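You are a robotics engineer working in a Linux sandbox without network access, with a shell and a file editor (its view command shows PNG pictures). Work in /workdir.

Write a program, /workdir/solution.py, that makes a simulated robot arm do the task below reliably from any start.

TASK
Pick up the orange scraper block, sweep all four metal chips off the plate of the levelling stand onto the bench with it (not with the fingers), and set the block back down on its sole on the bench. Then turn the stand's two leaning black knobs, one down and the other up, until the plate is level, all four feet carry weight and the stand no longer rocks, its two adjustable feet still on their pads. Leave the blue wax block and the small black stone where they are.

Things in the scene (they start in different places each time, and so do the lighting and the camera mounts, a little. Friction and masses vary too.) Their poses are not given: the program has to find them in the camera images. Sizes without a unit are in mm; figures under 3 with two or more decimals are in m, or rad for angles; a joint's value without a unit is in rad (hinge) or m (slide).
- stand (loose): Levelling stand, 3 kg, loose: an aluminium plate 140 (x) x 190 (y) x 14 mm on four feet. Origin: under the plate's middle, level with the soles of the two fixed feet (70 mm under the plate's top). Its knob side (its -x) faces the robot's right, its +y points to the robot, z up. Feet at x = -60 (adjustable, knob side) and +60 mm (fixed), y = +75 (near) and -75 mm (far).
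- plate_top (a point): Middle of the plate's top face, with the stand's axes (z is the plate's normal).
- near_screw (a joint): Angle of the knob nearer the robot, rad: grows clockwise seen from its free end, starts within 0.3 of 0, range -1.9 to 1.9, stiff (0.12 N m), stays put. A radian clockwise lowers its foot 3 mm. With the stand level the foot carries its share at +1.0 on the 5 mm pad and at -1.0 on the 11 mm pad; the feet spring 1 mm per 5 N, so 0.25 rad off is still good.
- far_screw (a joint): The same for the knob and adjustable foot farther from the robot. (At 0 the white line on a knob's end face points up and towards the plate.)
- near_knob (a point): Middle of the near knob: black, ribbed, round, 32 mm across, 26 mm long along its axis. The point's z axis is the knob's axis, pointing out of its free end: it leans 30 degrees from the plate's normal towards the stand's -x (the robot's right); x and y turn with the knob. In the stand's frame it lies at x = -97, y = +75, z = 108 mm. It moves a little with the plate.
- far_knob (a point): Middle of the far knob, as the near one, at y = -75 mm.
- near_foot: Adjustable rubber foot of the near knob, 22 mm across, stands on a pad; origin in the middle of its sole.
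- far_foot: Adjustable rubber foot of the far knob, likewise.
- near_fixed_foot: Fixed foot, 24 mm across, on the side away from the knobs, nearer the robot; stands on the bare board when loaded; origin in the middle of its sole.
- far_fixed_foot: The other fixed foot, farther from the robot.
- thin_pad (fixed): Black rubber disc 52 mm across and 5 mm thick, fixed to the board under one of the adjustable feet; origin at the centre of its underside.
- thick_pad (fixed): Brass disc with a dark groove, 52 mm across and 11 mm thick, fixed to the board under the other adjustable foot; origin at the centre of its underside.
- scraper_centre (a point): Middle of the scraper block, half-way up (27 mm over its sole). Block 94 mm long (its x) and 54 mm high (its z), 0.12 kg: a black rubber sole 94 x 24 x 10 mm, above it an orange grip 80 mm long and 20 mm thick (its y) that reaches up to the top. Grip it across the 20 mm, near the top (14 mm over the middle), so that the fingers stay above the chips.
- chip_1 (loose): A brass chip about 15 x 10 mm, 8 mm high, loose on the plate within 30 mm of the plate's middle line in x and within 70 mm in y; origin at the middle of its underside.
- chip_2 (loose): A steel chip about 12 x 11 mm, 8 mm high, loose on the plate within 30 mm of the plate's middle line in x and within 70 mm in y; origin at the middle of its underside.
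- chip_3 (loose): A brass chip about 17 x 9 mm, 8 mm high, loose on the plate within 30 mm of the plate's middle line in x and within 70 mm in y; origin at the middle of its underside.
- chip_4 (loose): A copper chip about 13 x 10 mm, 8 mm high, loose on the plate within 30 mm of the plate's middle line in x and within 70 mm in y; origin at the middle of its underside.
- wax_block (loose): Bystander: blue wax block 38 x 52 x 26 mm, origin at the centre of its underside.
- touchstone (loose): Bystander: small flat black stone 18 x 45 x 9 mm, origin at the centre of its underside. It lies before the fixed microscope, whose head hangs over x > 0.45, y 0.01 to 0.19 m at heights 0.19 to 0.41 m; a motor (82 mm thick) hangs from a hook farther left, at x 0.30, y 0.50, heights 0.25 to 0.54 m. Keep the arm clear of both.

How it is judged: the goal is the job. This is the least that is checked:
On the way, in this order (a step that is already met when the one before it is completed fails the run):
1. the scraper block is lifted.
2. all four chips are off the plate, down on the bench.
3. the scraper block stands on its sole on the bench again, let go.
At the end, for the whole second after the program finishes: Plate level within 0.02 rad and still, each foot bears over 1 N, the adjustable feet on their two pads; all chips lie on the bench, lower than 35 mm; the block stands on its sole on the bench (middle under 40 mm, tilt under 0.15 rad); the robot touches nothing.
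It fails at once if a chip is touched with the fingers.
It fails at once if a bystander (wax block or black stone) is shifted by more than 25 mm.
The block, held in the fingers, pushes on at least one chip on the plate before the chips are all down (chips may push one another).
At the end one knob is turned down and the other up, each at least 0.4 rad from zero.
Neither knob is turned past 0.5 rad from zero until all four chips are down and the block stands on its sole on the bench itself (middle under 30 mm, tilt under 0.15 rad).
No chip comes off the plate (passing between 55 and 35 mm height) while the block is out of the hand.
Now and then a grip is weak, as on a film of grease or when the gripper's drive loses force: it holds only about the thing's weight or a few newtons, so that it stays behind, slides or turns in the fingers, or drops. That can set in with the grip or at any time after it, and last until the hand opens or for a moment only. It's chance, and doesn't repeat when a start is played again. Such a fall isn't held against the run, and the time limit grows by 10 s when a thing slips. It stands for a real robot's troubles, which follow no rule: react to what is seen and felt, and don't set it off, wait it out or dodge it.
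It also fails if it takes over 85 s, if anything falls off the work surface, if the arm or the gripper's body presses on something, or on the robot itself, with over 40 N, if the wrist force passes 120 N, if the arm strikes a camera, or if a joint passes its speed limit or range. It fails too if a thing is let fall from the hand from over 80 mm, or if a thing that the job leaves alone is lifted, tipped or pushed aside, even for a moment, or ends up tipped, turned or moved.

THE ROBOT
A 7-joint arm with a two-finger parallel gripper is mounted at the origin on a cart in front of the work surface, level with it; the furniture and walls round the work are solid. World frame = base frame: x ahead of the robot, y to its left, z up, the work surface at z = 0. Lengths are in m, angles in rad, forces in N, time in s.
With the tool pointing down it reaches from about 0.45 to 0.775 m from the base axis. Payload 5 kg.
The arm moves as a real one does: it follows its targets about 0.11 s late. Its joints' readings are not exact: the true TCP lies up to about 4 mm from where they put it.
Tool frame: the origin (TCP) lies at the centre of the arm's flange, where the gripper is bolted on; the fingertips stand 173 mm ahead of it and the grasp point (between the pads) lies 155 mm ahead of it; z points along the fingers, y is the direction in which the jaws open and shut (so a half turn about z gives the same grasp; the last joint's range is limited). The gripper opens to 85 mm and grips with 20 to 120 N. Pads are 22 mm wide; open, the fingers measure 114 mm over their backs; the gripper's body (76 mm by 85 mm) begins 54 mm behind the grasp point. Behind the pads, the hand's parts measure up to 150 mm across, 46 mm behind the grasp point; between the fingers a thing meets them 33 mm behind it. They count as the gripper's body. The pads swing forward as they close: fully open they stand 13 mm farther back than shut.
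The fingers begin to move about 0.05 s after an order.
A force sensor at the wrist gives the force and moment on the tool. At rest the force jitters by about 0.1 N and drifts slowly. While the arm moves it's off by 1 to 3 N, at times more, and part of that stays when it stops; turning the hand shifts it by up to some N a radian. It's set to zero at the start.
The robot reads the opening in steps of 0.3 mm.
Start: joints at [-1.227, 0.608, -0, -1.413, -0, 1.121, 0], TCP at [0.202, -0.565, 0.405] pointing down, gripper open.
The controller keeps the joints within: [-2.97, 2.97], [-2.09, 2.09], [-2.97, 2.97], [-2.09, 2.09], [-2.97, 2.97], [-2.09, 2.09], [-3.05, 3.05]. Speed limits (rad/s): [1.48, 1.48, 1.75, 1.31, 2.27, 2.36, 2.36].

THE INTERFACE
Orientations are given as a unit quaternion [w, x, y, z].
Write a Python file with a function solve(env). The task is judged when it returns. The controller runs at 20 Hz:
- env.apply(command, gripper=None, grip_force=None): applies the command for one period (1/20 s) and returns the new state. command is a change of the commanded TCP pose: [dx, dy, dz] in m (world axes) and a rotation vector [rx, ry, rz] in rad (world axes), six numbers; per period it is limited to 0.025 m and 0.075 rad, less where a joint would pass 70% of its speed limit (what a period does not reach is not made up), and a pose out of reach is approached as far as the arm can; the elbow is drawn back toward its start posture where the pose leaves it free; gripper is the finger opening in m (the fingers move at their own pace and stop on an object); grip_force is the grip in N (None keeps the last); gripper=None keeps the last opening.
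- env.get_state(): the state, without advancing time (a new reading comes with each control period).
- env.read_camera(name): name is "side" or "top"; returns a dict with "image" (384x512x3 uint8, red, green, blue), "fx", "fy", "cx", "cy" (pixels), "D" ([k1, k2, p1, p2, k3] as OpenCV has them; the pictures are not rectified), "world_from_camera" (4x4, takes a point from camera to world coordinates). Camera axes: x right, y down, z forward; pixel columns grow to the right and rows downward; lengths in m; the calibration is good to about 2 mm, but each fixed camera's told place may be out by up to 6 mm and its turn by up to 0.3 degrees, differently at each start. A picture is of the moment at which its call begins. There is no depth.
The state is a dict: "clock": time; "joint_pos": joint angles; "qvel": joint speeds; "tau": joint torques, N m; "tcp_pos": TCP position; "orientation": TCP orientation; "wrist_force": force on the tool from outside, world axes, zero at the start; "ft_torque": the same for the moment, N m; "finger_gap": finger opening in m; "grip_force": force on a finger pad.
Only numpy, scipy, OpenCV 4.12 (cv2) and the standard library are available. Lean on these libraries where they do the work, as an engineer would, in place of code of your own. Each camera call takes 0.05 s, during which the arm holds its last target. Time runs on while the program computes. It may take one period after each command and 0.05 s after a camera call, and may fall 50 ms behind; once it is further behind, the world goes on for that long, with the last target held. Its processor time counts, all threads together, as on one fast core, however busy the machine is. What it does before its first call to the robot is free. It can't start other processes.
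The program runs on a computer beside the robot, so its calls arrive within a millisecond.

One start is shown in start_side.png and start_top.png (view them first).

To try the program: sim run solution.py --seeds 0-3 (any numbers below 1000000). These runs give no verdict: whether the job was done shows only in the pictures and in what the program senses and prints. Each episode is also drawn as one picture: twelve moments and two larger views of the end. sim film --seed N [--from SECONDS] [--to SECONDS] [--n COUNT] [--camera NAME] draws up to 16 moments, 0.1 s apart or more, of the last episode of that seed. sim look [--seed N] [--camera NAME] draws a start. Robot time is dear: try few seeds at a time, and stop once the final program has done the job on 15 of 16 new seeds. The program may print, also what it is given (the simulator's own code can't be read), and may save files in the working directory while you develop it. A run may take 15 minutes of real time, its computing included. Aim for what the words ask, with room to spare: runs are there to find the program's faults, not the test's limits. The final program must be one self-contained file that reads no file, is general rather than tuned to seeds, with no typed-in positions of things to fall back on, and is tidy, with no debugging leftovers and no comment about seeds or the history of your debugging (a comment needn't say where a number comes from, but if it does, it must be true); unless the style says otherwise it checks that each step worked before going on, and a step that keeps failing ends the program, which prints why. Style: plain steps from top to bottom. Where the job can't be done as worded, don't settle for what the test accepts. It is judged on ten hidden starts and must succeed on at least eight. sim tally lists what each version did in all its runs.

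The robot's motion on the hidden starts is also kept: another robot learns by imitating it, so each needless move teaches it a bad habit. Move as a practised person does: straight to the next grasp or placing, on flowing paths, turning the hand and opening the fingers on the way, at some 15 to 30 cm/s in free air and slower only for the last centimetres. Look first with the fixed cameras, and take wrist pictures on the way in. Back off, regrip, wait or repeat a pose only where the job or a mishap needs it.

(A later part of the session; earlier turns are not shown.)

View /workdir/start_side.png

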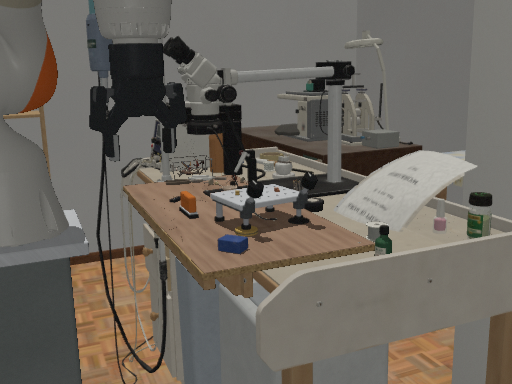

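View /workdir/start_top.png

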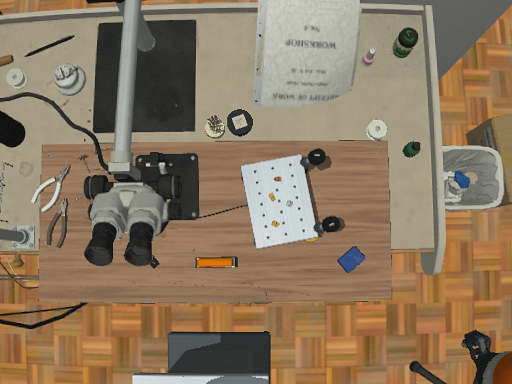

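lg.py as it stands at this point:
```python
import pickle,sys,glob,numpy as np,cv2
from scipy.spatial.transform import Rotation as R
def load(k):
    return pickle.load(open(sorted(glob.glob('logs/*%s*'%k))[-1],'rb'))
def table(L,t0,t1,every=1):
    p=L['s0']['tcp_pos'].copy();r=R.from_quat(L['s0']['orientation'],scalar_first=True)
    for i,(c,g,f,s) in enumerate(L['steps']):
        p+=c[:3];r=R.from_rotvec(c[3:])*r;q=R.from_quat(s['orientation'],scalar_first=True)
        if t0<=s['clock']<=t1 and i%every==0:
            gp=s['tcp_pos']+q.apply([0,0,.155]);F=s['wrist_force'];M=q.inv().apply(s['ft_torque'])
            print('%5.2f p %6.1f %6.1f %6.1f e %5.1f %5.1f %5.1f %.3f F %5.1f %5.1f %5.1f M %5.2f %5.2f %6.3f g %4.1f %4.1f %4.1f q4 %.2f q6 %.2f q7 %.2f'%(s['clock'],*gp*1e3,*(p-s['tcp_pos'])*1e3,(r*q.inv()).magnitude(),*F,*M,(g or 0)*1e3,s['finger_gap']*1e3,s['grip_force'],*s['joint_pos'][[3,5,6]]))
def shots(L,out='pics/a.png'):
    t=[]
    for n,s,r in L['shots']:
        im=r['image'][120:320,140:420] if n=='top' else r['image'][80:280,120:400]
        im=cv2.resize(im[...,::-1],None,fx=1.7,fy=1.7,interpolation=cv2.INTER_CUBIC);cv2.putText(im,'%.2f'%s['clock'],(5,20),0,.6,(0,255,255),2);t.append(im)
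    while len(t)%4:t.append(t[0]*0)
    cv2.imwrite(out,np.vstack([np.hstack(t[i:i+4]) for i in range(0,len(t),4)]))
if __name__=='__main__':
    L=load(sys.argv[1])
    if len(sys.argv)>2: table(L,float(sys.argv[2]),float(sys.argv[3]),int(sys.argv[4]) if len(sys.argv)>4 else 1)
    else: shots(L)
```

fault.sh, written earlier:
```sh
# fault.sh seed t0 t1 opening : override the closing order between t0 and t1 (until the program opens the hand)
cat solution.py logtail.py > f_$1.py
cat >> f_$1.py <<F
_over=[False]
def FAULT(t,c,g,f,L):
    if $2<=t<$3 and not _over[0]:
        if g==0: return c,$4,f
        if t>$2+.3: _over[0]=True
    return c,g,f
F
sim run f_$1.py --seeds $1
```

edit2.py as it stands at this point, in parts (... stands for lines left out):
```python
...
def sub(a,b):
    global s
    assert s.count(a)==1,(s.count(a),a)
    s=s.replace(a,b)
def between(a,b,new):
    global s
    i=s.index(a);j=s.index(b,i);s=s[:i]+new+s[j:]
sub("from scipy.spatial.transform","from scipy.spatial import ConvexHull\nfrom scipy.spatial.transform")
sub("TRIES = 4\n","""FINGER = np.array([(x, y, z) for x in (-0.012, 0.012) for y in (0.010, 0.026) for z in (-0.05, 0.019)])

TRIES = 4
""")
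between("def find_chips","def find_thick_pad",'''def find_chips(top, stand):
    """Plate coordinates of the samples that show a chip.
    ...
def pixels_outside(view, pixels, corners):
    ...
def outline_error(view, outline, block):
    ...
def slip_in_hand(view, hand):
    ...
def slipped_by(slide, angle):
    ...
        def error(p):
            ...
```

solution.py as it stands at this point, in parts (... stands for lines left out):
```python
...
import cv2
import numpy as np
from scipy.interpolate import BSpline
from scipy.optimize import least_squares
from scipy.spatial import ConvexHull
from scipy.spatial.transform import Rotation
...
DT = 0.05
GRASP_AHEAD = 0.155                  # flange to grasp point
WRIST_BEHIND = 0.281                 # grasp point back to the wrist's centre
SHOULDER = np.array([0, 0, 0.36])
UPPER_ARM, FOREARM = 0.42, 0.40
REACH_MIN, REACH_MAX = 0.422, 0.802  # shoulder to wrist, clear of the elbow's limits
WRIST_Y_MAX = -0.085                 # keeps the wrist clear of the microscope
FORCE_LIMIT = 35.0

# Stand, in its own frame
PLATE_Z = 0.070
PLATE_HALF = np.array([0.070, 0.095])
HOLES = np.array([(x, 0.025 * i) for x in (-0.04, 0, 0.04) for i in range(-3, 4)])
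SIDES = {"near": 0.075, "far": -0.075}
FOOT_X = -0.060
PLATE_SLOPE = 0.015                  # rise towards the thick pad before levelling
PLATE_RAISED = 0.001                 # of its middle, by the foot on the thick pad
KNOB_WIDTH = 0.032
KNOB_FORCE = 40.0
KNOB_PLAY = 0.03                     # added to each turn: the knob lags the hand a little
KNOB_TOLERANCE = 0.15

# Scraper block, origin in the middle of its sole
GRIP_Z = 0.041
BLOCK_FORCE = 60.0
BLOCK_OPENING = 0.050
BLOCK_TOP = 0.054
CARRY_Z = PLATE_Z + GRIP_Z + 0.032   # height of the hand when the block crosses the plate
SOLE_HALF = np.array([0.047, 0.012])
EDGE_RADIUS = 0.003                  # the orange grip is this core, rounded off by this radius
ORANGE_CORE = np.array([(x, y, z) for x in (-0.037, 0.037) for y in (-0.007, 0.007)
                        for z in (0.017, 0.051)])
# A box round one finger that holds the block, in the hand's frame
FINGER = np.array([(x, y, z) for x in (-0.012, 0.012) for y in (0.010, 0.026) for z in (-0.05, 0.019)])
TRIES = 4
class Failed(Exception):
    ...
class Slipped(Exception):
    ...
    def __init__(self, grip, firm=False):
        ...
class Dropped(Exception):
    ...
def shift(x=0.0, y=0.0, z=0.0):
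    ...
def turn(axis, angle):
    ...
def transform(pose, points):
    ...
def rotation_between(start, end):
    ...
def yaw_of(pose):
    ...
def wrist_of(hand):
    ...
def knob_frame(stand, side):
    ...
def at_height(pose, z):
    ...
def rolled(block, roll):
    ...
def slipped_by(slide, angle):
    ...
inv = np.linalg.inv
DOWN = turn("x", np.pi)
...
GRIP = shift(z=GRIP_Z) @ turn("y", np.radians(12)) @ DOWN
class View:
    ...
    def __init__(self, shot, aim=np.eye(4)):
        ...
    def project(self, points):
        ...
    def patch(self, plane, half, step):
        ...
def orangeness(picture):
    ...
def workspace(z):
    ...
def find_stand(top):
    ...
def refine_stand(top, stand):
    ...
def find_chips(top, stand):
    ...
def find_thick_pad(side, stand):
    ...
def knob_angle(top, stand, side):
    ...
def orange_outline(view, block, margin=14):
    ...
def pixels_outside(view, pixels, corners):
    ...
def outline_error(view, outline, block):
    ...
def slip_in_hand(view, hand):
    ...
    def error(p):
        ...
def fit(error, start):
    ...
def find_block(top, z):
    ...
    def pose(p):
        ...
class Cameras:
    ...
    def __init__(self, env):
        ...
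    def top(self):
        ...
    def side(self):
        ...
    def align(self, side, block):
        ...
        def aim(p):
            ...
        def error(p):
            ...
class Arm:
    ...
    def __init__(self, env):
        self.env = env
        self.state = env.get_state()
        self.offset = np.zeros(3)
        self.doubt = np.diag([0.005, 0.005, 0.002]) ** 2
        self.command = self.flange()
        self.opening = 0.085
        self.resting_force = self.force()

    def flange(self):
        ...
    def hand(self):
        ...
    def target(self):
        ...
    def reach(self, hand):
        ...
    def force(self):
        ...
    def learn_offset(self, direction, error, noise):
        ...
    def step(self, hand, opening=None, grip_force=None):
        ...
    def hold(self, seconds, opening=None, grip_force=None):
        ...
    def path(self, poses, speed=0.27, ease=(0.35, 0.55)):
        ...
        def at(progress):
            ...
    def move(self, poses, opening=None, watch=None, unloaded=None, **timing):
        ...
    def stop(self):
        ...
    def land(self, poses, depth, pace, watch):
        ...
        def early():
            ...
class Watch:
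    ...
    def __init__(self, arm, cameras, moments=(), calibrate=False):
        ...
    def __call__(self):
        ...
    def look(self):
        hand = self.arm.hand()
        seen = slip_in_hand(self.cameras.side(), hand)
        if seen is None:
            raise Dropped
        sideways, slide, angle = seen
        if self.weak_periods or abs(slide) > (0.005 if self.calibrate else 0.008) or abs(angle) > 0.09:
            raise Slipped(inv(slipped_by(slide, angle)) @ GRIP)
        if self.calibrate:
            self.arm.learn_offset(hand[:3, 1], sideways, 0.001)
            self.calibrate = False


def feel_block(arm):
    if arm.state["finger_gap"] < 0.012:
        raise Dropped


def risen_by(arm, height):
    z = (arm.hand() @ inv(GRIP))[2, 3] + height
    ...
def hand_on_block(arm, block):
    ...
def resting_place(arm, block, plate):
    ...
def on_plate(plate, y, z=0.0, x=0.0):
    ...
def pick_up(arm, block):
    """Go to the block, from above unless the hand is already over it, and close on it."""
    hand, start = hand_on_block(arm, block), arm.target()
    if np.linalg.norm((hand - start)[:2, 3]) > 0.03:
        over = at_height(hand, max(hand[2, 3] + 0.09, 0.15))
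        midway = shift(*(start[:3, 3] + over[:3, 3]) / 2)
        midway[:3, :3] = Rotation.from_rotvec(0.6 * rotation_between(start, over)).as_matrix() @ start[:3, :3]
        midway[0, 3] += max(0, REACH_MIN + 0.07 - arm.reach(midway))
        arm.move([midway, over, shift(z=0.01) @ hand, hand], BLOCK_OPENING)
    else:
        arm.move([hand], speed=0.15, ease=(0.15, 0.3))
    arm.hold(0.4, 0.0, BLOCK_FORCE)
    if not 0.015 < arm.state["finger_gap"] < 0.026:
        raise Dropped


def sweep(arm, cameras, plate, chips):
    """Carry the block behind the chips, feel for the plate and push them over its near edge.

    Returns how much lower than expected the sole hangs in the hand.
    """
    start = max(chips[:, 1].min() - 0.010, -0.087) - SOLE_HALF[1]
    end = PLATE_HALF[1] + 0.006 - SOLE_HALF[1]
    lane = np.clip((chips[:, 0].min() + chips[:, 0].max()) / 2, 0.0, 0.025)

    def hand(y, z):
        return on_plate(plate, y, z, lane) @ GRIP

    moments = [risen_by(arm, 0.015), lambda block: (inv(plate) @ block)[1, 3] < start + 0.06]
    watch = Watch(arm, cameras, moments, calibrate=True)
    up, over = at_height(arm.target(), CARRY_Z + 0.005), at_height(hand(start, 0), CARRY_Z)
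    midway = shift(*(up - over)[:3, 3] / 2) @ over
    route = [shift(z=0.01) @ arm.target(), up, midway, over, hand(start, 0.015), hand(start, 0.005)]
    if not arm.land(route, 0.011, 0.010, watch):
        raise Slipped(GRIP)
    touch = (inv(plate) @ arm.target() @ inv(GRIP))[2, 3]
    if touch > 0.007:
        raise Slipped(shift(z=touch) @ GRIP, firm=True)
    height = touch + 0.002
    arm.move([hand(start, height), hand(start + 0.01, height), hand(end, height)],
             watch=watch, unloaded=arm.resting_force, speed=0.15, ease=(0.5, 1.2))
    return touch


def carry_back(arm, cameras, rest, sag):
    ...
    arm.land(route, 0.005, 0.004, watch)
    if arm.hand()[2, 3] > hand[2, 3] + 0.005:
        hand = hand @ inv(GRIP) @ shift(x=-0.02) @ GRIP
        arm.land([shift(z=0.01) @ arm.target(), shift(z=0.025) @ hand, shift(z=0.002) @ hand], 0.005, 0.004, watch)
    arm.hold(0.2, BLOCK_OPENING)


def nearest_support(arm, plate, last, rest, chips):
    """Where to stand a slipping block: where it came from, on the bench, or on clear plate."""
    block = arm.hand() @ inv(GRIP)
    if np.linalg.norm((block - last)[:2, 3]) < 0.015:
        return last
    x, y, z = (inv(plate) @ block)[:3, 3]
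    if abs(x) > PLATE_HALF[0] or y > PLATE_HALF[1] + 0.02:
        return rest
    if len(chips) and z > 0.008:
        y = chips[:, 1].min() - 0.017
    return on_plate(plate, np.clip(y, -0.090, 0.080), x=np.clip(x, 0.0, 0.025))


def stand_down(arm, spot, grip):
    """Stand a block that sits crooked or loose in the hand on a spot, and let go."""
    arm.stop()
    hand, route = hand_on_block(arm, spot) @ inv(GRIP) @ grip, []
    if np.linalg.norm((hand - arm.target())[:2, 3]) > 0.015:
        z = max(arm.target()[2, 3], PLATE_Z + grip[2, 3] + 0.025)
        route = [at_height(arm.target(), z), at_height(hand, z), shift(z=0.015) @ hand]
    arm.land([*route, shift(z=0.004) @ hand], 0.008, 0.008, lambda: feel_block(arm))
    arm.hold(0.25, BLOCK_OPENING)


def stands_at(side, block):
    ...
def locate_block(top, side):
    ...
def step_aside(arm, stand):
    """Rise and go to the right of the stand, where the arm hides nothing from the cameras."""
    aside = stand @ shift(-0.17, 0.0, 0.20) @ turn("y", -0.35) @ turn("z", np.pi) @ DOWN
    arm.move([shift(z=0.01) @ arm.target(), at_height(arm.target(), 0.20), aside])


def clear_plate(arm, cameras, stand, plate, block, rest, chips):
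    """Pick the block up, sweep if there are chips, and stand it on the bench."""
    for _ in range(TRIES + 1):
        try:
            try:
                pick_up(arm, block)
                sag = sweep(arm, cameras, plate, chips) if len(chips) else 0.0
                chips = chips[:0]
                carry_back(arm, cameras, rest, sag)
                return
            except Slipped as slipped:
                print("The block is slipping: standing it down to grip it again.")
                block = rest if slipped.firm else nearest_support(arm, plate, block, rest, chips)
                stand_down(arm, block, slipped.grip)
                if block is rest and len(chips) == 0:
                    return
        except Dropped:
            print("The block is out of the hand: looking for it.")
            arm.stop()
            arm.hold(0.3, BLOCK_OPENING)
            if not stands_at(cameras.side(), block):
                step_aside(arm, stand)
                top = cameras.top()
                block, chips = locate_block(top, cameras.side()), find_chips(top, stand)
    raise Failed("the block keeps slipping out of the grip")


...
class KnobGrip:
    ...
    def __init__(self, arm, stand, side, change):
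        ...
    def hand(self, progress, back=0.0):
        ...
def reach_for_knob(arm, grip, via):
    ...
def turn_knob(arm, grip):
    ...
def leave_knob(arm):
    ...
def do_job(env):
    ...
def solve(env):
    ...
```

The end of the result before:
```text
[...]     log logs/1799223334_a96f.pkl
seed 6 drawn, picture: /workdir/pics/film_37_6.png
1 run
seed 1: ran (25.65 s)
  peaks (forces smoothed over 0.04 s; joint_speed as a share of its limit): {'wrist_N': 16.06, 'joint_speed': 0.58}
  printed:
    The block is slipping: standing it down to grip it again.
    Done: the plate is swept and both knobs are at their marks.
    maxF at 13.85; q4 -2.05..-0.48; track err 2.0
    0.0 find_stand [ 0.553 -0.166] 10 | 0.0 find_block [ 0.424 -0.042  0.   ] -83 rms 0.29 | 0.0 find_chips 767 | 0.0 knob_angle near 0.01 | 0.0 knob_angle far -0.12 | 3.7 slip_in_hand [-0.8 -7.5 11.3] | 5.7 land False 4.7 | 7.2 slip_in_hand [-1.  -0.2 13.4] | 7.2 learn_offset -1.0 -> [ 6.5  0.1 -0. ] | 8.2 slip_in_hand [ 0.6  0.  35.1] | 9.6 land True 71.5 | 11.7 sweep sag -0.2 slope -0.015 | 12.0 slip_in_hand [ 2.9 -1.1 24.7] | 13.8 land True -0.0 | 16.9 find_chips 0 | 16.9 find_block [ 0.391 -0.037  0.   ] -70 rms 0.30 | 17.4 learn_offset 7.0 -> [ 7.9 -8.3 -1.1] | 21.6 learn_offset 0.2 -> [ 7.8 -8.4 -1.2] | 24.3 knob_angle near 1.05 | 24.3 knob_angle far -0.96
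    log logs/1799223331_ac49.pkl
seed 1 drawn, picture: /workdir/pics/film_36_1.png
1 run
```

```bash
cd /workdir; cat > edit8.py <<'E'
exec(open('edit2.py').read().split('sub("from scipy')[0])
sub("def nearest_support(arm, plate, last, rest, chips):","def nearest_support(block, plate, last, rest, chips):")
sub('''    block = arm.hand() @ inv(GRIP)
    if np.linalg.norm((block - last)''','''    if np.linalg.norm((block - last)''')
sub("if len(chips) and z > 0.008:","if len(chips) and z > 0.014:")
sub('''                block = rest if slipped.firm else nearest_support(arm, plate, block, rest, chips)
''','''                held = arm.hand() @ inv(slipped.grip)
                block = rest if slipped.firm else nearest_support(held, plate, block, rest, chips)
''')
sub("x=np.clip(x, 0.0, 0.025))","x=np.clip(x, 0.0, 0.04))")
sub('''    if np.linalg.norm((hand - arm.target())[:2, 3]) > 0.015:''','''    if np.linalg.norm((hand - arm.target())[:2, 3]) > 0.025:''')
sub("    arm.hold(0.25, BLOCK_OPENING)\n","    arm.hold(0.25, REGRIP_OPENING)\n")
sub("BLOCK_TOP = 0.054\n","REGRIP_OPENING = 0.034               # free of the block, but too narrow for it to fall over\nBLOCK_TOP = 0.054\n")
open('solution.py','w').write(s)
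E
python3 edit8.py; sh fault.sh 3 4.9 5.3 0.023
```

```text
seed 3: ran (10.9 s)
  peaks (forces smoothed over 0.04 s; joint_speed as a share of its limit): {'wrist_N': 31.55, 'joint_speed': 0.52}
  printed:
    The block is slipping: standing it down to grip it again.
    The block is out of the hand: looking for it.
    Stopped: the block has fallen over, and this program cannot stand it up again
    maxF at 7.70; q4 -2.00..-0.89; track err 1.9
    0.0 find_stand [ 0.538 -0.218] 2 | 0.0 find_block [ 0.417 -0.062  0.   ] -81 rms 0.25 | 0.0 find_chips 704 | 0.0 knob_angle near 0.00 | 0.0 knob_angle far -0.05 | 3.8 slip_in_hand [ -3.8  -0.7 -14.3] | 3.8 learn_offset -3.8 -> [ 4.7  0.6 -0. ] | 4.8 slip_in_hand [-1.4 -0.6 -7.6] | 5.2 slip_in_hand [-13.2 -19.3 -17.9] | 6.5 land True 95.6 | 9.5 find_block [ 0.65  -0.183  0.   ] -86 rms 0.39 | 9.5 find_block [ 0.638 -0.181  0.07 ] -86 rms 0.65
    log logs/1799223363_cc81.pkl
seed 3 drawn, picture: /workdir/pics/film_38_3.png
1 run
```

```bash
cd /workdir; python3 lg.py 1799223363_cc81; python3 lg.py 1799223363_cc81 5.1 8.2 3
```

View /workdir/pics/a.png

```text
 5.20 p  609.6 -190.0  141.9 e  12.3  -8.5  -2.5 0.000 F   0.3  -0.6  -0.1 M  0.02  0.17  0.006 g 23.0 23.0  0.3 q4 -1.28 q6 1.08 q7 1.09
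 5.40 p  623.0 -199.1  137.3 e   0.6  -0.5   0.1 0.000 F  -0.0   0.6   3.0 M  0.12  0.02  0.026 g  0.0 23.0  3.7 q4 -1.21 q6 1.10 q7 1.09
 5.55 p  623.4 -199.3  137.6 e  -0.2  -0.2  -0.3 0.001 F  -0.4   1.4   3.5 M -0.27 -0.34  0.058 g  0.0 19.5 56.4 q4 -1.21 q6 1.10 q7 1.09
 5.70 p  622.8 -199.0  137.5 e  -1.3   0.2  -0.4 0.003 F   1.4   0.8   5.0 M  0.26 -0.16  0.046 g  0.0 19.5 55.8 q4 -1.21 q6 1.10 q7 1.08
 5.85 p  621.0 -198.0  137.3 e  -1.8   0.4  -0.7 0.004 F   1.9  -1.3   5.5 M  0.38  0.31  0.001 g  0.0 19.5 55.7 q4 -1.22 q6 1.10 q7 1.08
 6.00 p  619.1 -196.9  137.3 e  -1.7   0.5  -0.9 0.005 F   5.3  -2.7   8.9 M  1.28  0.52 -0.084 g  0.0 19.5 55.3 q4 -1.23 q6 1.10 q7 1.08
 6.15 p  617.4 -196.0  137.2 e  -1.1   0.3  -0.8 0.003 F   5.5  -2.7  10.2 M  1.25  0.49 -0.080 g  0.0 19.5 55.7 q4 -1.23 q6 1.09 q7 1.08
 6.30 p  616.8 -195.6  137.1 e  -0.6   0.2  -0.7 0.003 F   6.1  -3.2  11.2 M  1.36  0.55 -0.106 g  0.0 19.5 55.9 q4 -1.24 q6 1.09 q7 1.07
 6.45 p  616.8 -195.6  136.8 e  -0.5   0.3  -1.6 0.003 F   7.0  -4.1  16.1 M  1.57  0.50 -0.110 g  0.0 19.5 57.1 q4 -1.24 q6 1.09 q7 1.07
 6.60 p  616.2 -195.3  137.0 e  -0.2   0.1  -0.0 0.001 F  -0.4   0.2   0.1 M -0.06  0.25  0.009 g 34.0 25.5  0.0 q4 -1.24 q6 1.09 q7 1.07
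 6.75 p  615.8 -195.1  137.0 e  -0.0  -0.0   0.0 0.000 F   0.3   0.2  -0.1 M  0.02  0.23 -0.018 g 34.0 33.9  0.1 q4 -1.24 q6 1.10 q7 1.07
 6.90 p  615.9 -195.2  135.4 e   0.0   0.8  -6.2 0.004 F   0.4  -0.4   1.1 M  0.07  0.23 -0.004 g 34.0 33.9  0.2 q4 -1.24 q6 1.09 q7 1.07
 7.05 p  616.1 -195.2  124.5 e   0.0   1.0  -7.9 0.006 F   0.7  -0.0  -0.2 M  0.07  0.24  0.004 g 34.0 33.9  0.2 q4 -1.24 q6 1.07 q7 1.08
 7.20 p  616.1 -195.1  115.4 e   0.0   0.2  -2.2 0.002 F   0.5   0.7   2.7 M  0.02 -0.06  0.005 g 34.0 33.9  2.1 q4 -1.25 q6 1.05 q7 1.08
 7.35 p  616.6 -195.1  114.3 e  -0.3  -0.0  -1.1 0.001 F  -0.9   1.9  28.3 M -0.57 -1.35  0.032 g  0.0 28.3 52.4 q4 -1.25 q6 1.05 q7 1.08
 7.50 p  616.7 -195.1  114.3 e  -0.4  -0.1  -1.2 0.001 F  -1.0   1.3  28.0 M -0.65 -1.24  0.032 g  0.0 28.3 52.5 q4 -1.25 q6 1.05 q7 1.08
 7.65 p  616.7 -195.1  114.3 e   0.2  -0.0  -0.0 0.001 F  -1.4   1.1  26.8 M -0.70 -1.19  0.037 g  0.0 28.3 52.4 q4 -1.25 q6 1.05 q7 1.08
 7.80 p  616.7 -195.1  114.3 e   0.0   0.0  -0.0 0.000 F  -0.3  -0.4  -0.5 M -0.01  0.22  0.005 g 50.0 41.2  0.0 q4 -1.25 q6 1.05 q7 1.08
 7.95 p  616.7 -195.1  114.3 e   0.0  -0.0   0.0 0.000 F  -0.2  -0.2  -0.4 M -0.01  0.24 -0.004 g 50.0 49.9  0.0 q4 -1.25 q6 1.05 q7 1.08
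 8.15 p  616.6 -195.1  115.4 e   0.0  -0.0   5.3 0.000 F   0.0  -0.2  -1.5 M -0.00  0.25 -0.004 g 50.0 49.9  0.0 q4 -1.25 q6 1.05 q7 1.08
```

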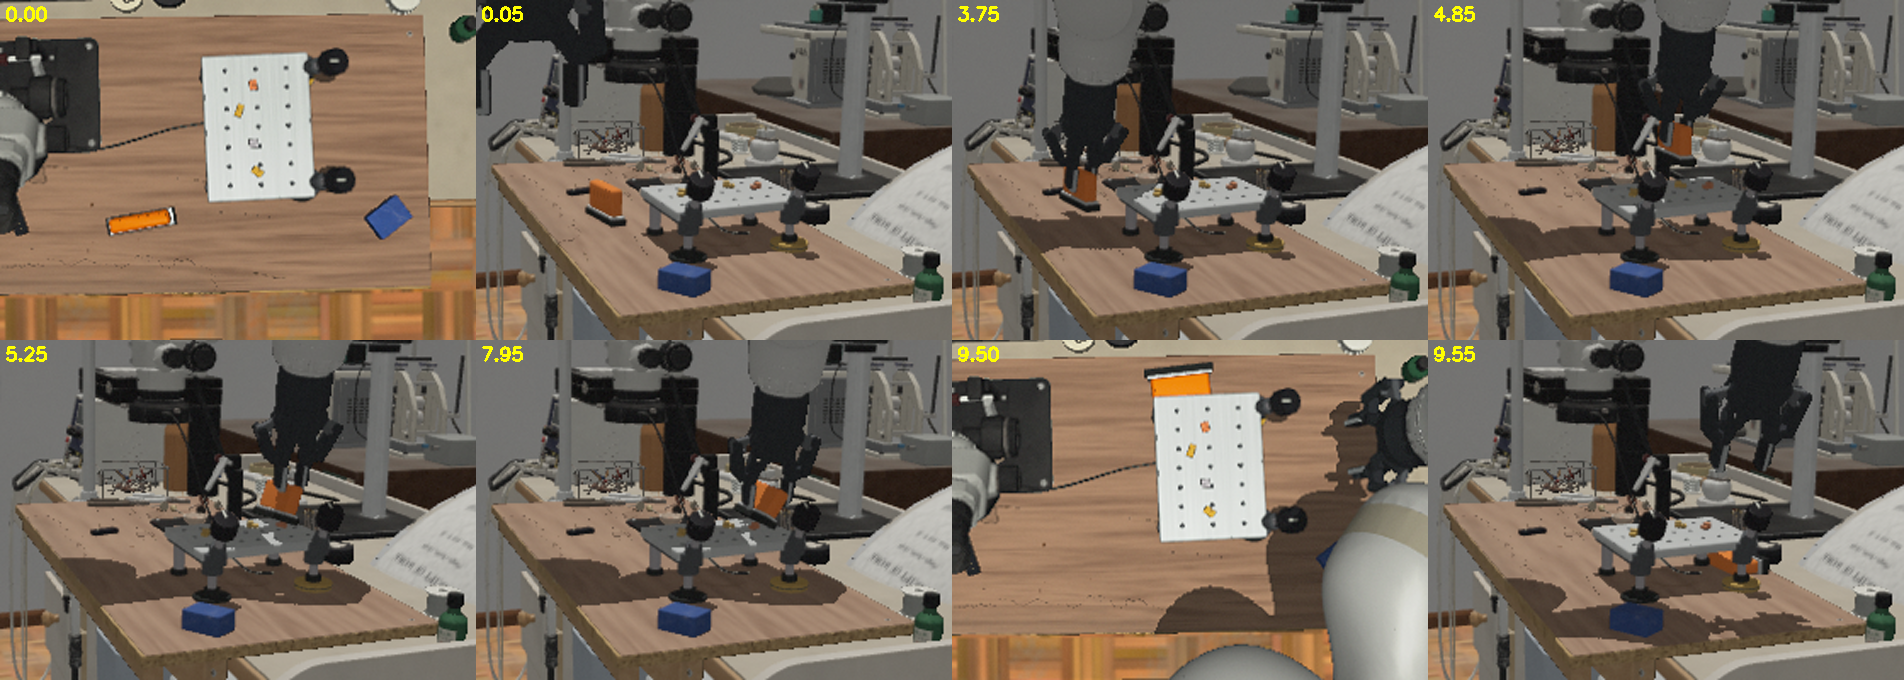

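```bash
cd /workdir; cat > edit9.py <<'E'
exec(open('edit2.py').read().split('sub("from scipy')[0])
sub('''    if not 0.015 < arm.state["finger_gap"] < 0.026:
        raise Dropped
''','''    feel_block(arm)
''')
sub("FORCE_LIMIT = 35.0","FORCE_LIMIT = 40.0")
sub('''    """Where to stand a slipping block: where it came from, on the bench, or on clear plate."""''','''    """Where to stand a slipping block: on the bench, or on the plate if it is over that.

    A block that has just been gripped on the plate and sits badly again goes to the bench.
    """''')
sub("        return last\n","        return last if last[2, 3] < PLATE_Z / 2 else rest\n")
open('solution.py','w').write(s)
E
python3 edit9.py; sh fault.sh 3 4.9 5.3 0.023
```

```text
seed 3: ran (19.15 s)
  peaks (forces smoothed over 0.04 s; joint_speed as a share of its limit): {'wrist_N': 31.61, 'joint_speed': 0.52}
  printed:
    The block is slipping: standing it down to grip it again.
    The block is slipping: standing it down to grip it again.
    The block is slipping: standing it down to grip it again.
    The block is out of the hand: looking for it.
    Stopped: the block has fallen over, and this program cannot stand it up again
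    WEAK 15.85 15.85 1
    maxF at 7.30; q4 -2.04..-0.93; track err 1.9
    0.0 find_stand [ 0.538 -0.218] 2 | 0.0 find_block [ 0.417 -0.062  0.   ] -81 rms 0.25 | 0.0 find_chips 704 | 0.0 knob_angle near 0.00 | 0.0 knob_angle far -0.05 | 3.8 slip_in_hand [ -3.8  -0.7 -14.3] | 3.8 learn_offset -3.8 -> [ 4.7  0.6 -0. ] | 4.8 slip_in_hand [-1.4 -0.6 -7.6] | 5.2 slip_in_hand [-13.2 -19.3 -17.9] | 6.5 land True 95.6 | 8.0 slip_in_hand [ -3.4  -6.6 -83.5] | 10.8 land True 6.0 | 12.2 slip_in_hand [-10.2   2.7 -16.8] | 12.2 learn_offset -10.2 -> [ 7.6 14.6 -0. ] | 13.4 slip_in_hand [ -11.     0.  -162.5] | 14.7 land True 75.7 | 17.8 find_block [ 0.625 -0.536  0.   ] -177 rms 4.30 | 17.8 find_block [ 0.613 -0.526  0.07 ] -173 rms 6.57
    log logs/1799223403_cc81.pkl
seed 3 drawn, picture: /workdir/pics/film_39_3.png
1 run
```

```bash
cd /workdir; cat > edit10.py <<'E'
exec(open('edit2.py').read().split('sub("from scipy')[0])
sub("watch = Watch(arm, cameras, moments, calibrate=True)","watch = Watch(arm, cameras, moments, calibrate=not arm.calibrated)")
sub("            self.calibrate = False\n","            self.calibrate, self.arm.calibrated = False, True\n")
sub("        self.command = self.flange()\n","        self.calibrated = False\n        self.command = self.flange()\n")
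between("                if block is rest and len(chips) == 0:","    raise Failed(\"the block keeps",'''                if block is rest and len(chips) == 0:
                    return
                if block[2, 3] > PLATE_Z / 2:
                    continue             # between the fingers it cannot fall off the plate
        except Dropped:
            print("The block is out of the hand: looking for it.")
            arm.stop()
            arm.hold(0.3, BLOCK_OPENING)
        if not stands_at(cameras.side(), block):
            step_aside(arm, stand)
            top = cameras.top()
            block, chips = locate_block(top, cameras.side()), find_chips(top, stand)
''')
sub("arm.move([shift(z=0.01) @ arm.target(), at_height(arm.target(), 0.20), aside])","arm.move([shift(z=0.01) @ arm.target(), at_height(arm.target(), 0.20), aside], BLOCK_OPENING)")
sub("# between the fingers it cannot fall off the plate","# on the plate it is safest left between the fingers")
open('solution.py','w').write(s)
E
python3 edit10.py; (sh fault.sh 3 4.9 5.3 0.023 > o2 & sh fault.sh 10 3.0 9 0.0215 > o3; wait); cat o2 o3
```

```text
seed 3: ran (24.4 s)
  peaks (forces smoothed over 0.04 s; joint_speed as a share of its limit): {'wrist_N': 31.61, 'joint_speed': 0.62}
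  printed:
    The block is slipping: standing it down to grip it again.
    Done: the plate is swept and both knobs are at their marks.
    maxF at 7.30; q4 -2.04..-0.52; track err 2.0
    0.0 find_stand [ 0.538 -0.218] 2 | 0.0 find_block [ 0.417 -0.062  0.   ] -81 rms 0.25 | 0.0 find_chips 704 | 0.0 knob_angle near 0.00 | 0.0 knob_angle far -0.05 | 3.8 slip_in_hand [ -3.8  -0.7 -14.3] | 3.8 learn_offset -3.8 -> [ 4.7  0.6 -0. ] | 4.8 slip_in_hand [-1.4 -0.6 -7.6] | 5.2 slip_in_hand [-13.2 -19.3 -17.9] | 6.5 land True 95.6 | 8.0 slip_in_hand [ -3.4  -6.6 -83.5] | 8.1 slip_in_hand [ -5.   -5.7 -71.7] | 8.7 land True 77.7 | 10.8 sweep sag 6.0 slope -0.015 | 11.1 slip_in_hand [ -4.6  -4.1 -55.9] | 12.5 land True 7.1 | 15.5 find_chips 0 | 15.5 find_block [ 0.391 -0.02   0.   ] -70 rms 0.25 | 16.4 learn_offset -0.9 -> [4.5 1.6 0.1] | 20.4 learn_offset -1.4 -> [5.5 2.5 0.6] | 23.1 knob_angle near 1.04 | 23.1 knob_angle far -1.01
    log logs/1799223439_cc81.pkl
seed 3 drawn, picture: /workdir/pics/film_40_3.png
1 run
seed 10: ran (25.65 s)
  peaks (forces smoothed over 0.04 s; joint_speed as a share of its limit): {'wrist_N': 17.85, 'joint_speed': 0.56}
  printed:
    The block is slipping: standing it down to grip it again.
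    Done: the plate is swept and both knobs are at their marks.
    maxF at 14.25; q4 -2.05..-0.52; track err 1.9
    0.0 find_stand [ 0.579 -0.212] -8 | 0.0 find_block [ 0.416 -0.065  0.   ] -69 rms 0.26 | 0.0 find_chips 752 | 0.0 knob_angle near -0.06 | 0.0 knob_angle far 0.03 | 3.6 slip_in_hand [-1.  -8.4  2.4] | 5.7 land False 5.6 | 7.2 slip_in_hand [-2.  -0.7  6.4] | 7.2 learn_offset -2.0 -> [ 1.1  0.7 -0. ] | 8.6 slip_in_hand [-2.1 -2.3  7.8] | 9.8 land True 70.0 | 12.0 sweep sag 0.7 slope 0.015 | 12.3 slip_in_hand [ -1.7  -2.1 -25.4] | 14.2 land True 0.0 | 16.9 find_chips 0 | 16.9 find_block [ 0.395 -0.04   0.   ] -70 rms 0.26 | 17.4 learn_offset 3.2 -> [ 2.3 -4.  -1.1] | 21.6 learn_offset 0.6 -> [ 2.7 -4.5 -1. ] | 24.3 knob_angle near -1.06 | 24.3 knob_angle far 0.95
    log logs/1799223440_29a8.pkl
seed 10 drawn, picture: /workdir/pics/film_41_10.png
1 run
```

```bash
cd /workdir; md5sum solution.py; sim run solution.py --seeds 100-107
```

```text
97b909962f60038927aed1d346b6bfa2  solution.py
seed 100: ran (22.35 s)
  peaks (forces smoothed over 0.04 s; joint_speed as a share of its limit): {'wrist_N': 19.82, 'joint_speed': 0.62}
  printed:
    Done: the plate is swept and both knobs are at their marks.
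seed 101: ran (22.6 s)
  peaks (forces smoothed over 0.04 s; joint_speed as a share of its limit): {'wrist_N': 20.12, 'joint_speed': 0.59}
  printed:
    Done: the plate is swept and both knobs are at their marks.
seed 102: ran (22.6 s)
  peaks (forces smoothed over 0.04 s; joint_speed as a share of its limit): {'wrist_N': 18.17, 'joint_speed': 0.63}
  printed:
    Done: the plate is swept and both knobs are at their marks.
seed 103: ran (24.9 s)
  peaks (forces smoothed over 0.04 s; joint_speed as a share of its limit): {'wrist_N': 18.11, 'joint_speed': 0.55}
  printed:
    The block is slipping: standing it down to grip it again.
    Done: the plate is swept and both knobs are at their marks.
seed 104: ran (22.0 s)
  peaks (forces smoothed over 0.04 s; joint_speed as a share of its limit): {'wrist_N': 13.95, 'joint_speed': 0.55}
  printed:
    Done: the plate is swept and both knobs are at their marks.
seed 105: ran (22.1 s)
  peaks (forces smoothed over 0.04 s; joint_speed as a share of its limit): {'wrist_N': 12.62, 'joint_speed': 0.54}
  printed:
    Done: the plate is swept and both knobs are at their marks.
seed 106: ran (21.95 s)
  peaks (forces smoothed over 0.04 s; joint_speed as a share of its limit): {'wrist_N': 20.14, 'joint_speed': 0.55}
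  printed:
    Done: the plate is swept and both knobs are at their marks.
seed 107: ran (22.25 s)
  peaks (forces smoothed over 0.04 s; joint_speed as a share of its limit): {'wrist_N': 18.48, 'joint_speed': 0.55}
  printed:
    Done: the plate is swept and both knobs are at their marks.
seed 100 drawn, picture: /workdir/pics/film_49_100.png
seed 101 drawn, picture: /workdir/pics/film_49_101.png
seed 102 drawn, picture: /workdir/pics/film_49_102.png
seed 103 drawn, picture: /workdir/pics/film_49_103.png
seed 104 drawn, picture: /workdir/pics/film_49_104.png
seed 105 drawn, picture: /workdir/pics/film_49_105.png
seed 106 drawn, picture: /workdir/pics/film_49_106.png
seed 107 drawn, picture: /workdir/pics/film_49_107.png
8 run
```

```bash
cd /workdir; cat > fe.py <<'E'
import cv2,sys,glob,numpy as np
t=[]
for s in sys.argv[1:]:
    im=cv2.imread(sorted(glob.glob(f'pics/film_*_{s}.png'))[-1])
    a=cv2.resize(im[815:1045,150:490],None,fx=1.3,fy=1.3,interpolation=cv2.INTER_CUBIC);b=cv2.resize(im[860:1010,790:1030],(478,a.shape[0]),interpolation=cv2.INTER_CUBIC)
    cv2.putText(a,s,(5,20),0,.7,(0,255,255),2);t.append(np.hstack([a,b]))
cv2.imwrite('pics/a.png',np.vstack([np.hstack(t[i:i+2]) for i in range(0,len(t),2)]))
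E
python3 fe.py 100 101 102 103 104 105 106 107; sim film --seed 103 --from 3 --to 13 --n 16
```

View /workdir/pics/a.png

```text
picture: /workdir/pics/part_1_103.png
```

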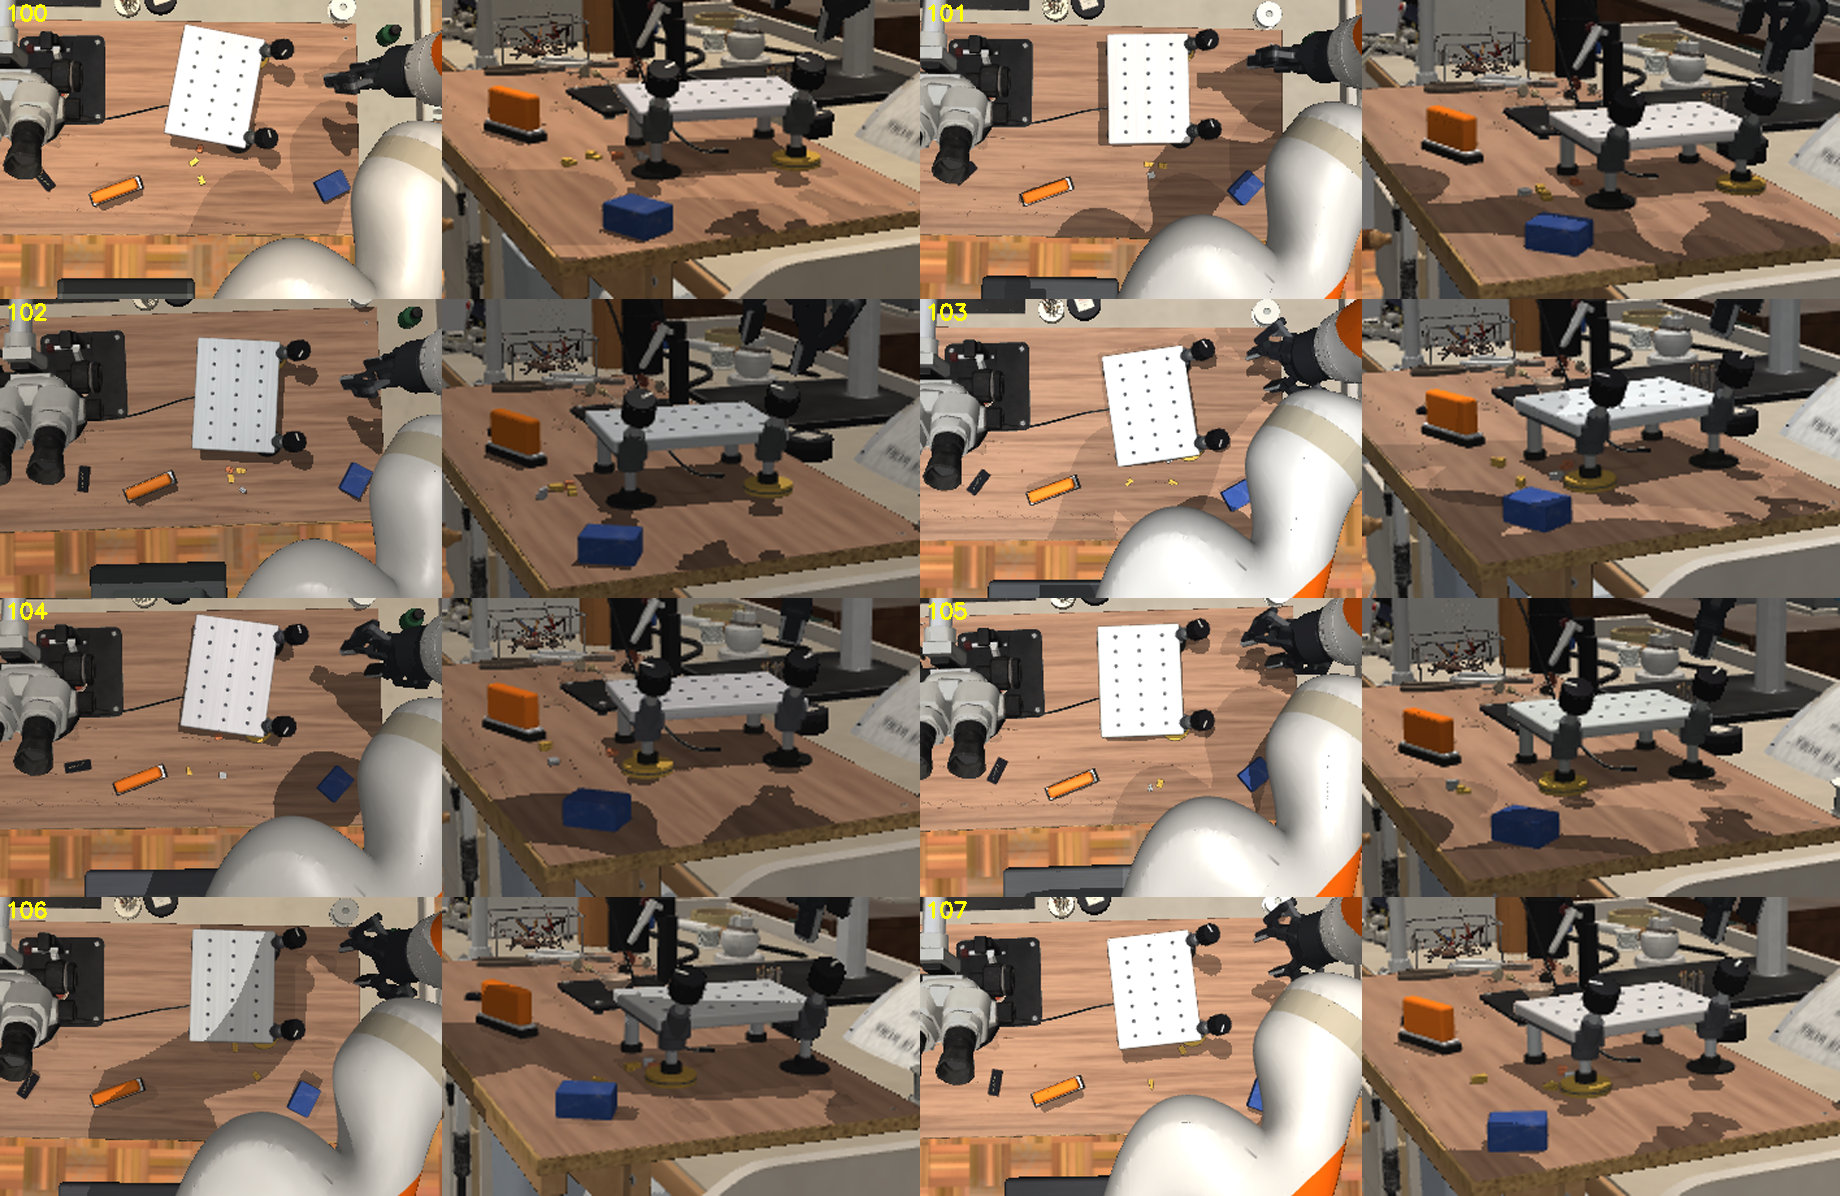

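View /workdir/pics/part_1_103.png

```bash
cd /workdir; sim run solution.py --seeds 108-115 | grep -v drawn; python3 fe.py 108 109 110 111 112 113 114 115
```

View /workdir/pics/a.png

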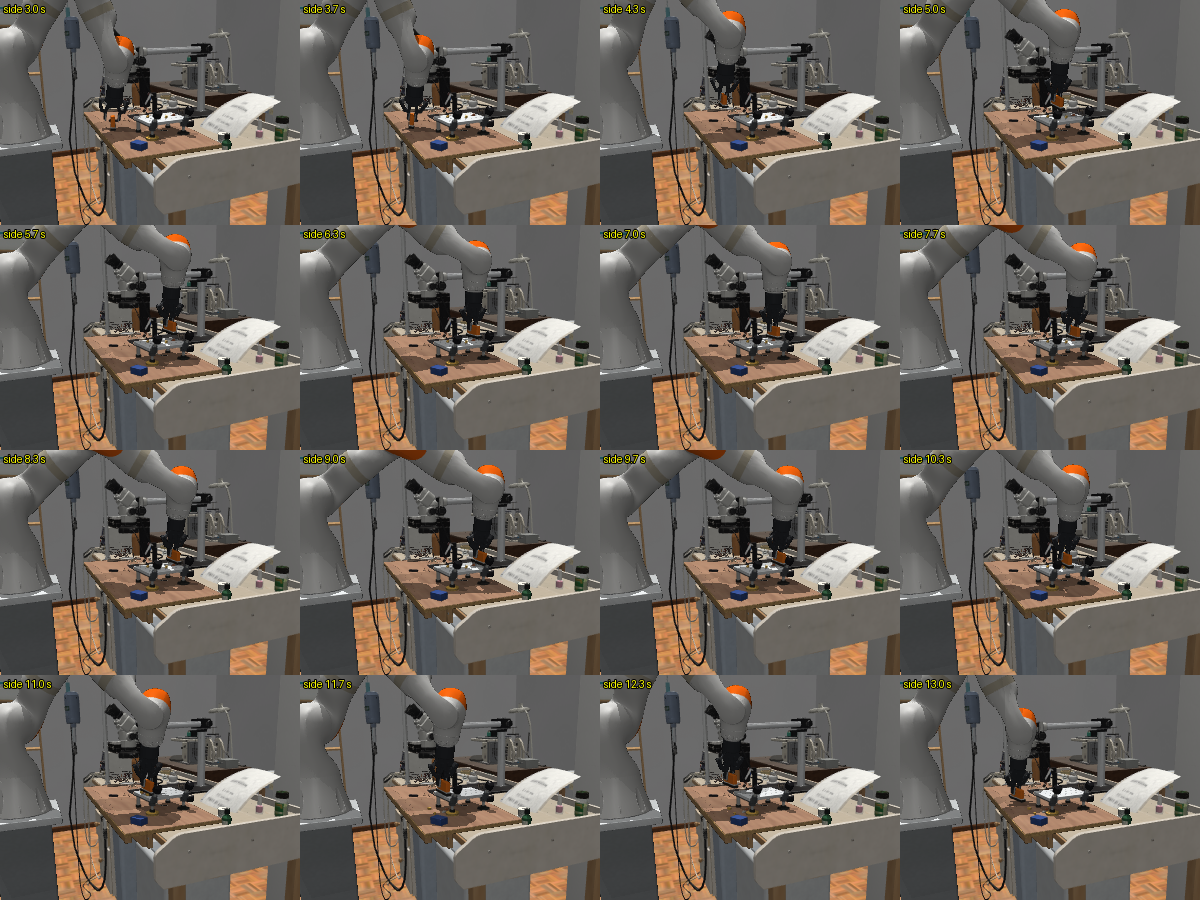

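```text
seed 108: ran (22.4 s)
  peaks (forces smoothed over 0.04 s; joint_speed as a share of its limit): {'wrist_N': 15.09, 'joint_speed': 0.6}
  printed:
    Done: the plate is swept and both knobs are at their marks.
seed 109: ran (21.7 s)
  peaks (forces smoothed over 0.04 s; joint_speed as a share of its limit): {'wrist_N': 16.19, 'joint_speed': 0.63}
  printed:
    Done: the plate is swept and both knobs are at their marks.
seed 110: ran (22.5 s)
  peaks (forces smoothed over 0.04 s; joint_speed as a share of its limit): {'wrist_N': 19.6, 'joint_speed': 0.55}
  printed:
    Done: the plate is swept and both knobs are at their marks.
seed 111: ran (22.55 s)
  peaks (forces smoothed over 0.04 s; joint_speed as a share of its limit): {'wrist_N': 21.51, 'joint_speed': 0.61}
  printed:
    Done: the plate is swept and both knobs are at their marks.
seed 112: ran (22.45 s)
  peaks (forces smoothed over 0.04 s; joint_speed as a share of its limit): {'wrist_N': 15.53, 'joint_speed': 0.54}
  printed:
    Done: the plate is swept and both knobs are at their marks.
seed 113: ran (22.35 s)
  peaks (forces smoothed over 0.04 s; joint_speed as a share of its limit): {'wrist_N': 20.75, 'joint_speed': 0.62}
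  printed:
    Done: the plate is swept and both knobs are at their marks.
seed 114: ran (22.55 s)
  peaks (forces smoothed over 0.04 s; joint_speed as a share of its limit): {'wrist_N': 11.98, 'joint_speed': 0.6}
  printed:
    Done: the plate is swept and both knobs are at their marks.
seed 115: ran (23.0 s)
  peaks (forces smoothed over 0.04 s; joint_speed as a share of its limit): {'wrist_N': 15.2, 'joint_speed': 0.58}
  printed:
    Done: the plate is swept and both knobs are at their marks.
8 run
```

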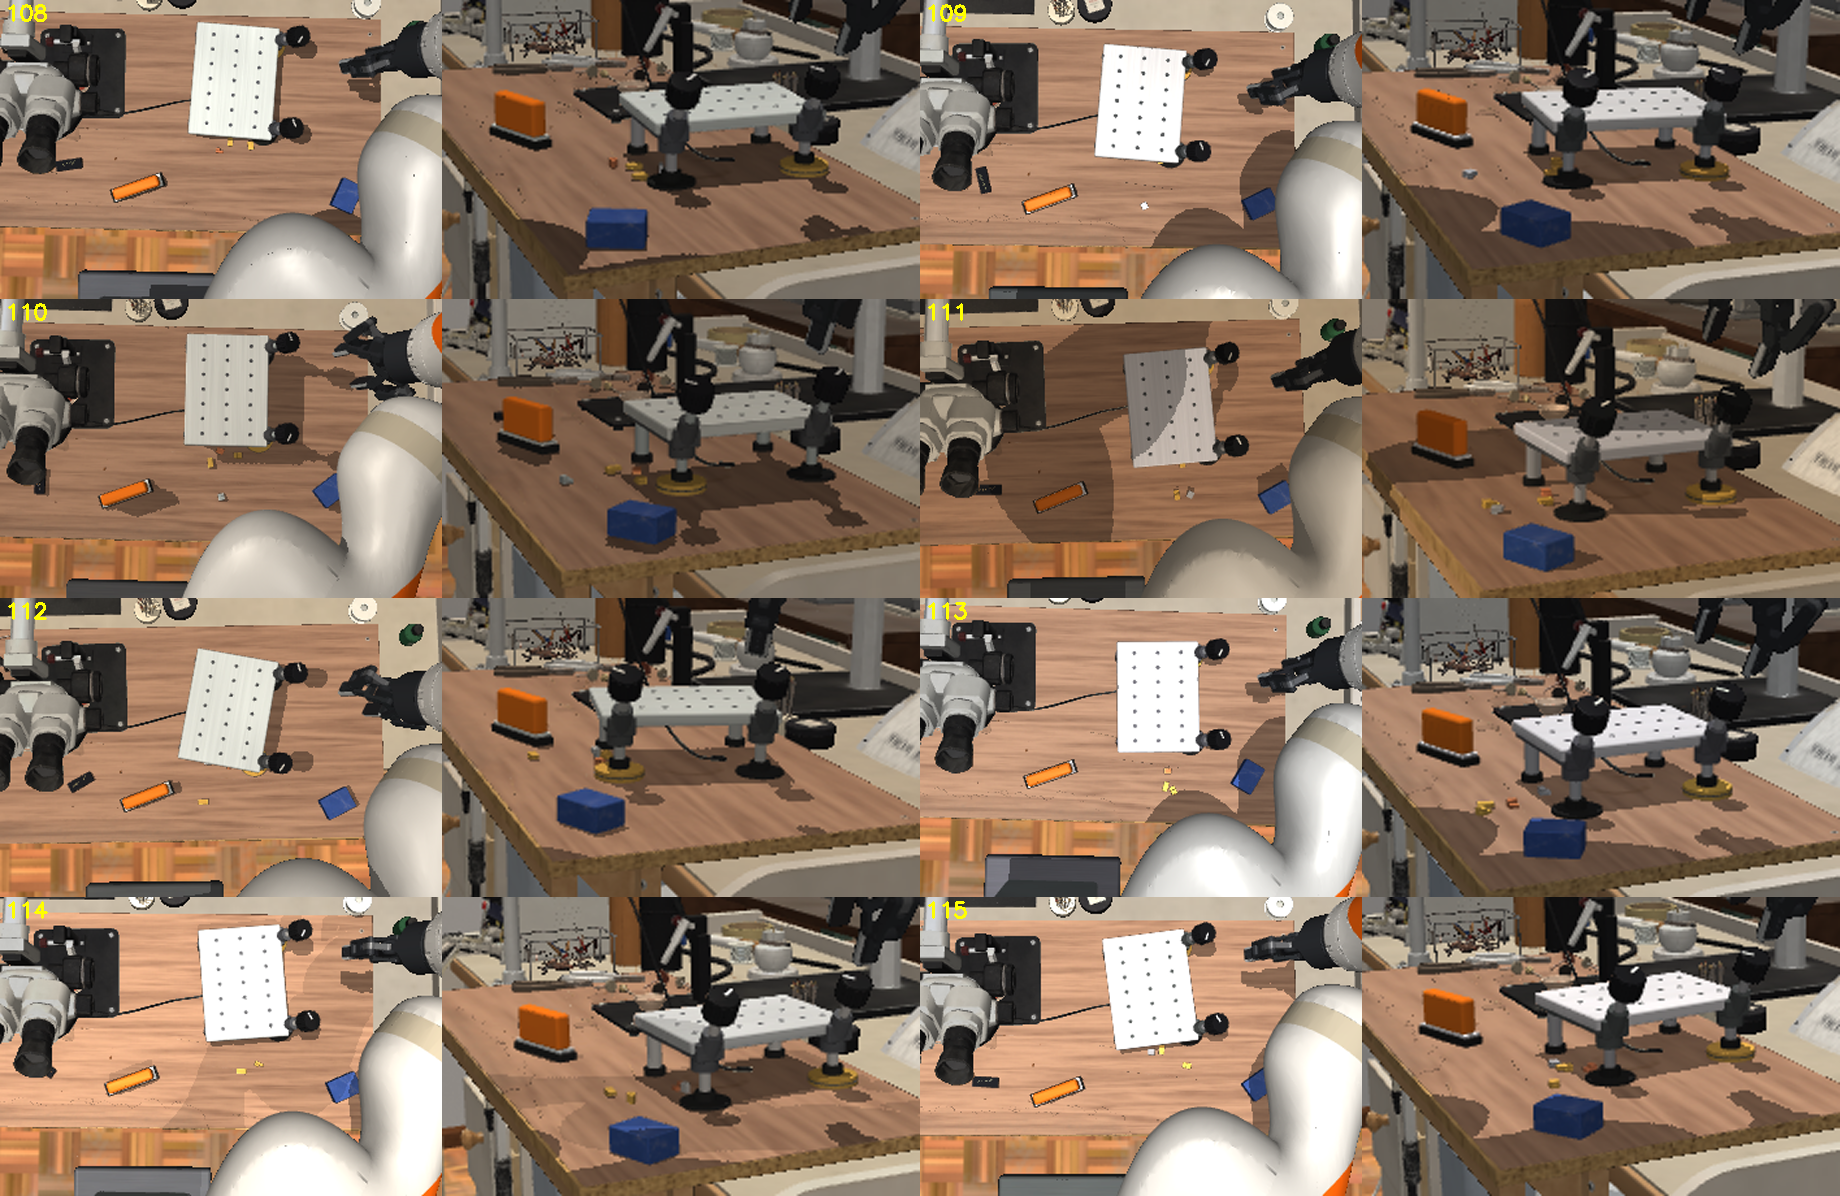

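```bash
cd /workdir; md5sum solution.py; grep -n -i "print\|seed\|open(\|pickle" solution.py; mkdir -p dev && mv edit*.py f_*.py o[1-4] p[12].py t[12].py v2.py viz.py ov.py mg.py mv.py fe.py ends.py plots.py kin.py lg.py grab.py dev.py logtail.py *.sh data logs dev/; ls; sim tally | tail -8
```

```text
97b909962f60038927aed1d346b6bfa2  solution.py
698:                print("The block is slipping: standing it down to grip it again.")
707:            print("The block is out of the hand: looking for it.")
803:        print("Chips are left on the plate or the block does not stand: going back to the block.")
826:        print("Not yet at its mark:", " and ".join(changes), "knob.")
833:        print("Done: the plate is swept and both knobs are at their marks.")
835:        print("Stopped:", reason)
dev
pics
solution.py
start_side.png
start_top.png
version 15, f_3.py: 1 runs, on seeds 3; peak wrist force 20 N, highest fall 12 mm, largest shift of a thing to be left alone 0 mm
version 16, f_1.py: 1 runs, on seeds 1; peak wrist force 16 N, highest fall 43 mm, largest shift of a thing to be left alone 0 mm
version 17, f_6.py: 1 runs, on seeds 6; peak wrist force 15 N, highest fall 46 mm, largest shift of a thing to be left alone 0 mm
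version 18, f_3.py: 1 runs, on seeds 3; peak wrist force 32 N, highest fall 113 mm, largest shift of a thing to be left alone 0 mm
version 19, f_3.py: 1 runs, on seeds 3; peak wrist force 32 N, highest fall 12 mm, largest shift of a thing to be left alone 0 mm
version 20, f_3.py: 1 runs, on seeds 3; peak wrist force 32 N, highest fall 51 mm, largest shift of a thing to be left alone 0 mm
version 21, f_10.py: 1 runs, on seeds 10; peak wrist force 18 N, highest fall 52 mm, largest shift of a thing to be left alone 0 mm
version 22, solution.py as it stands: 16 runs, on seeds 100-115; peak wrist force 22 N, highest fall 60 mm, largest shift of a thing to be left alone 0 mm
```

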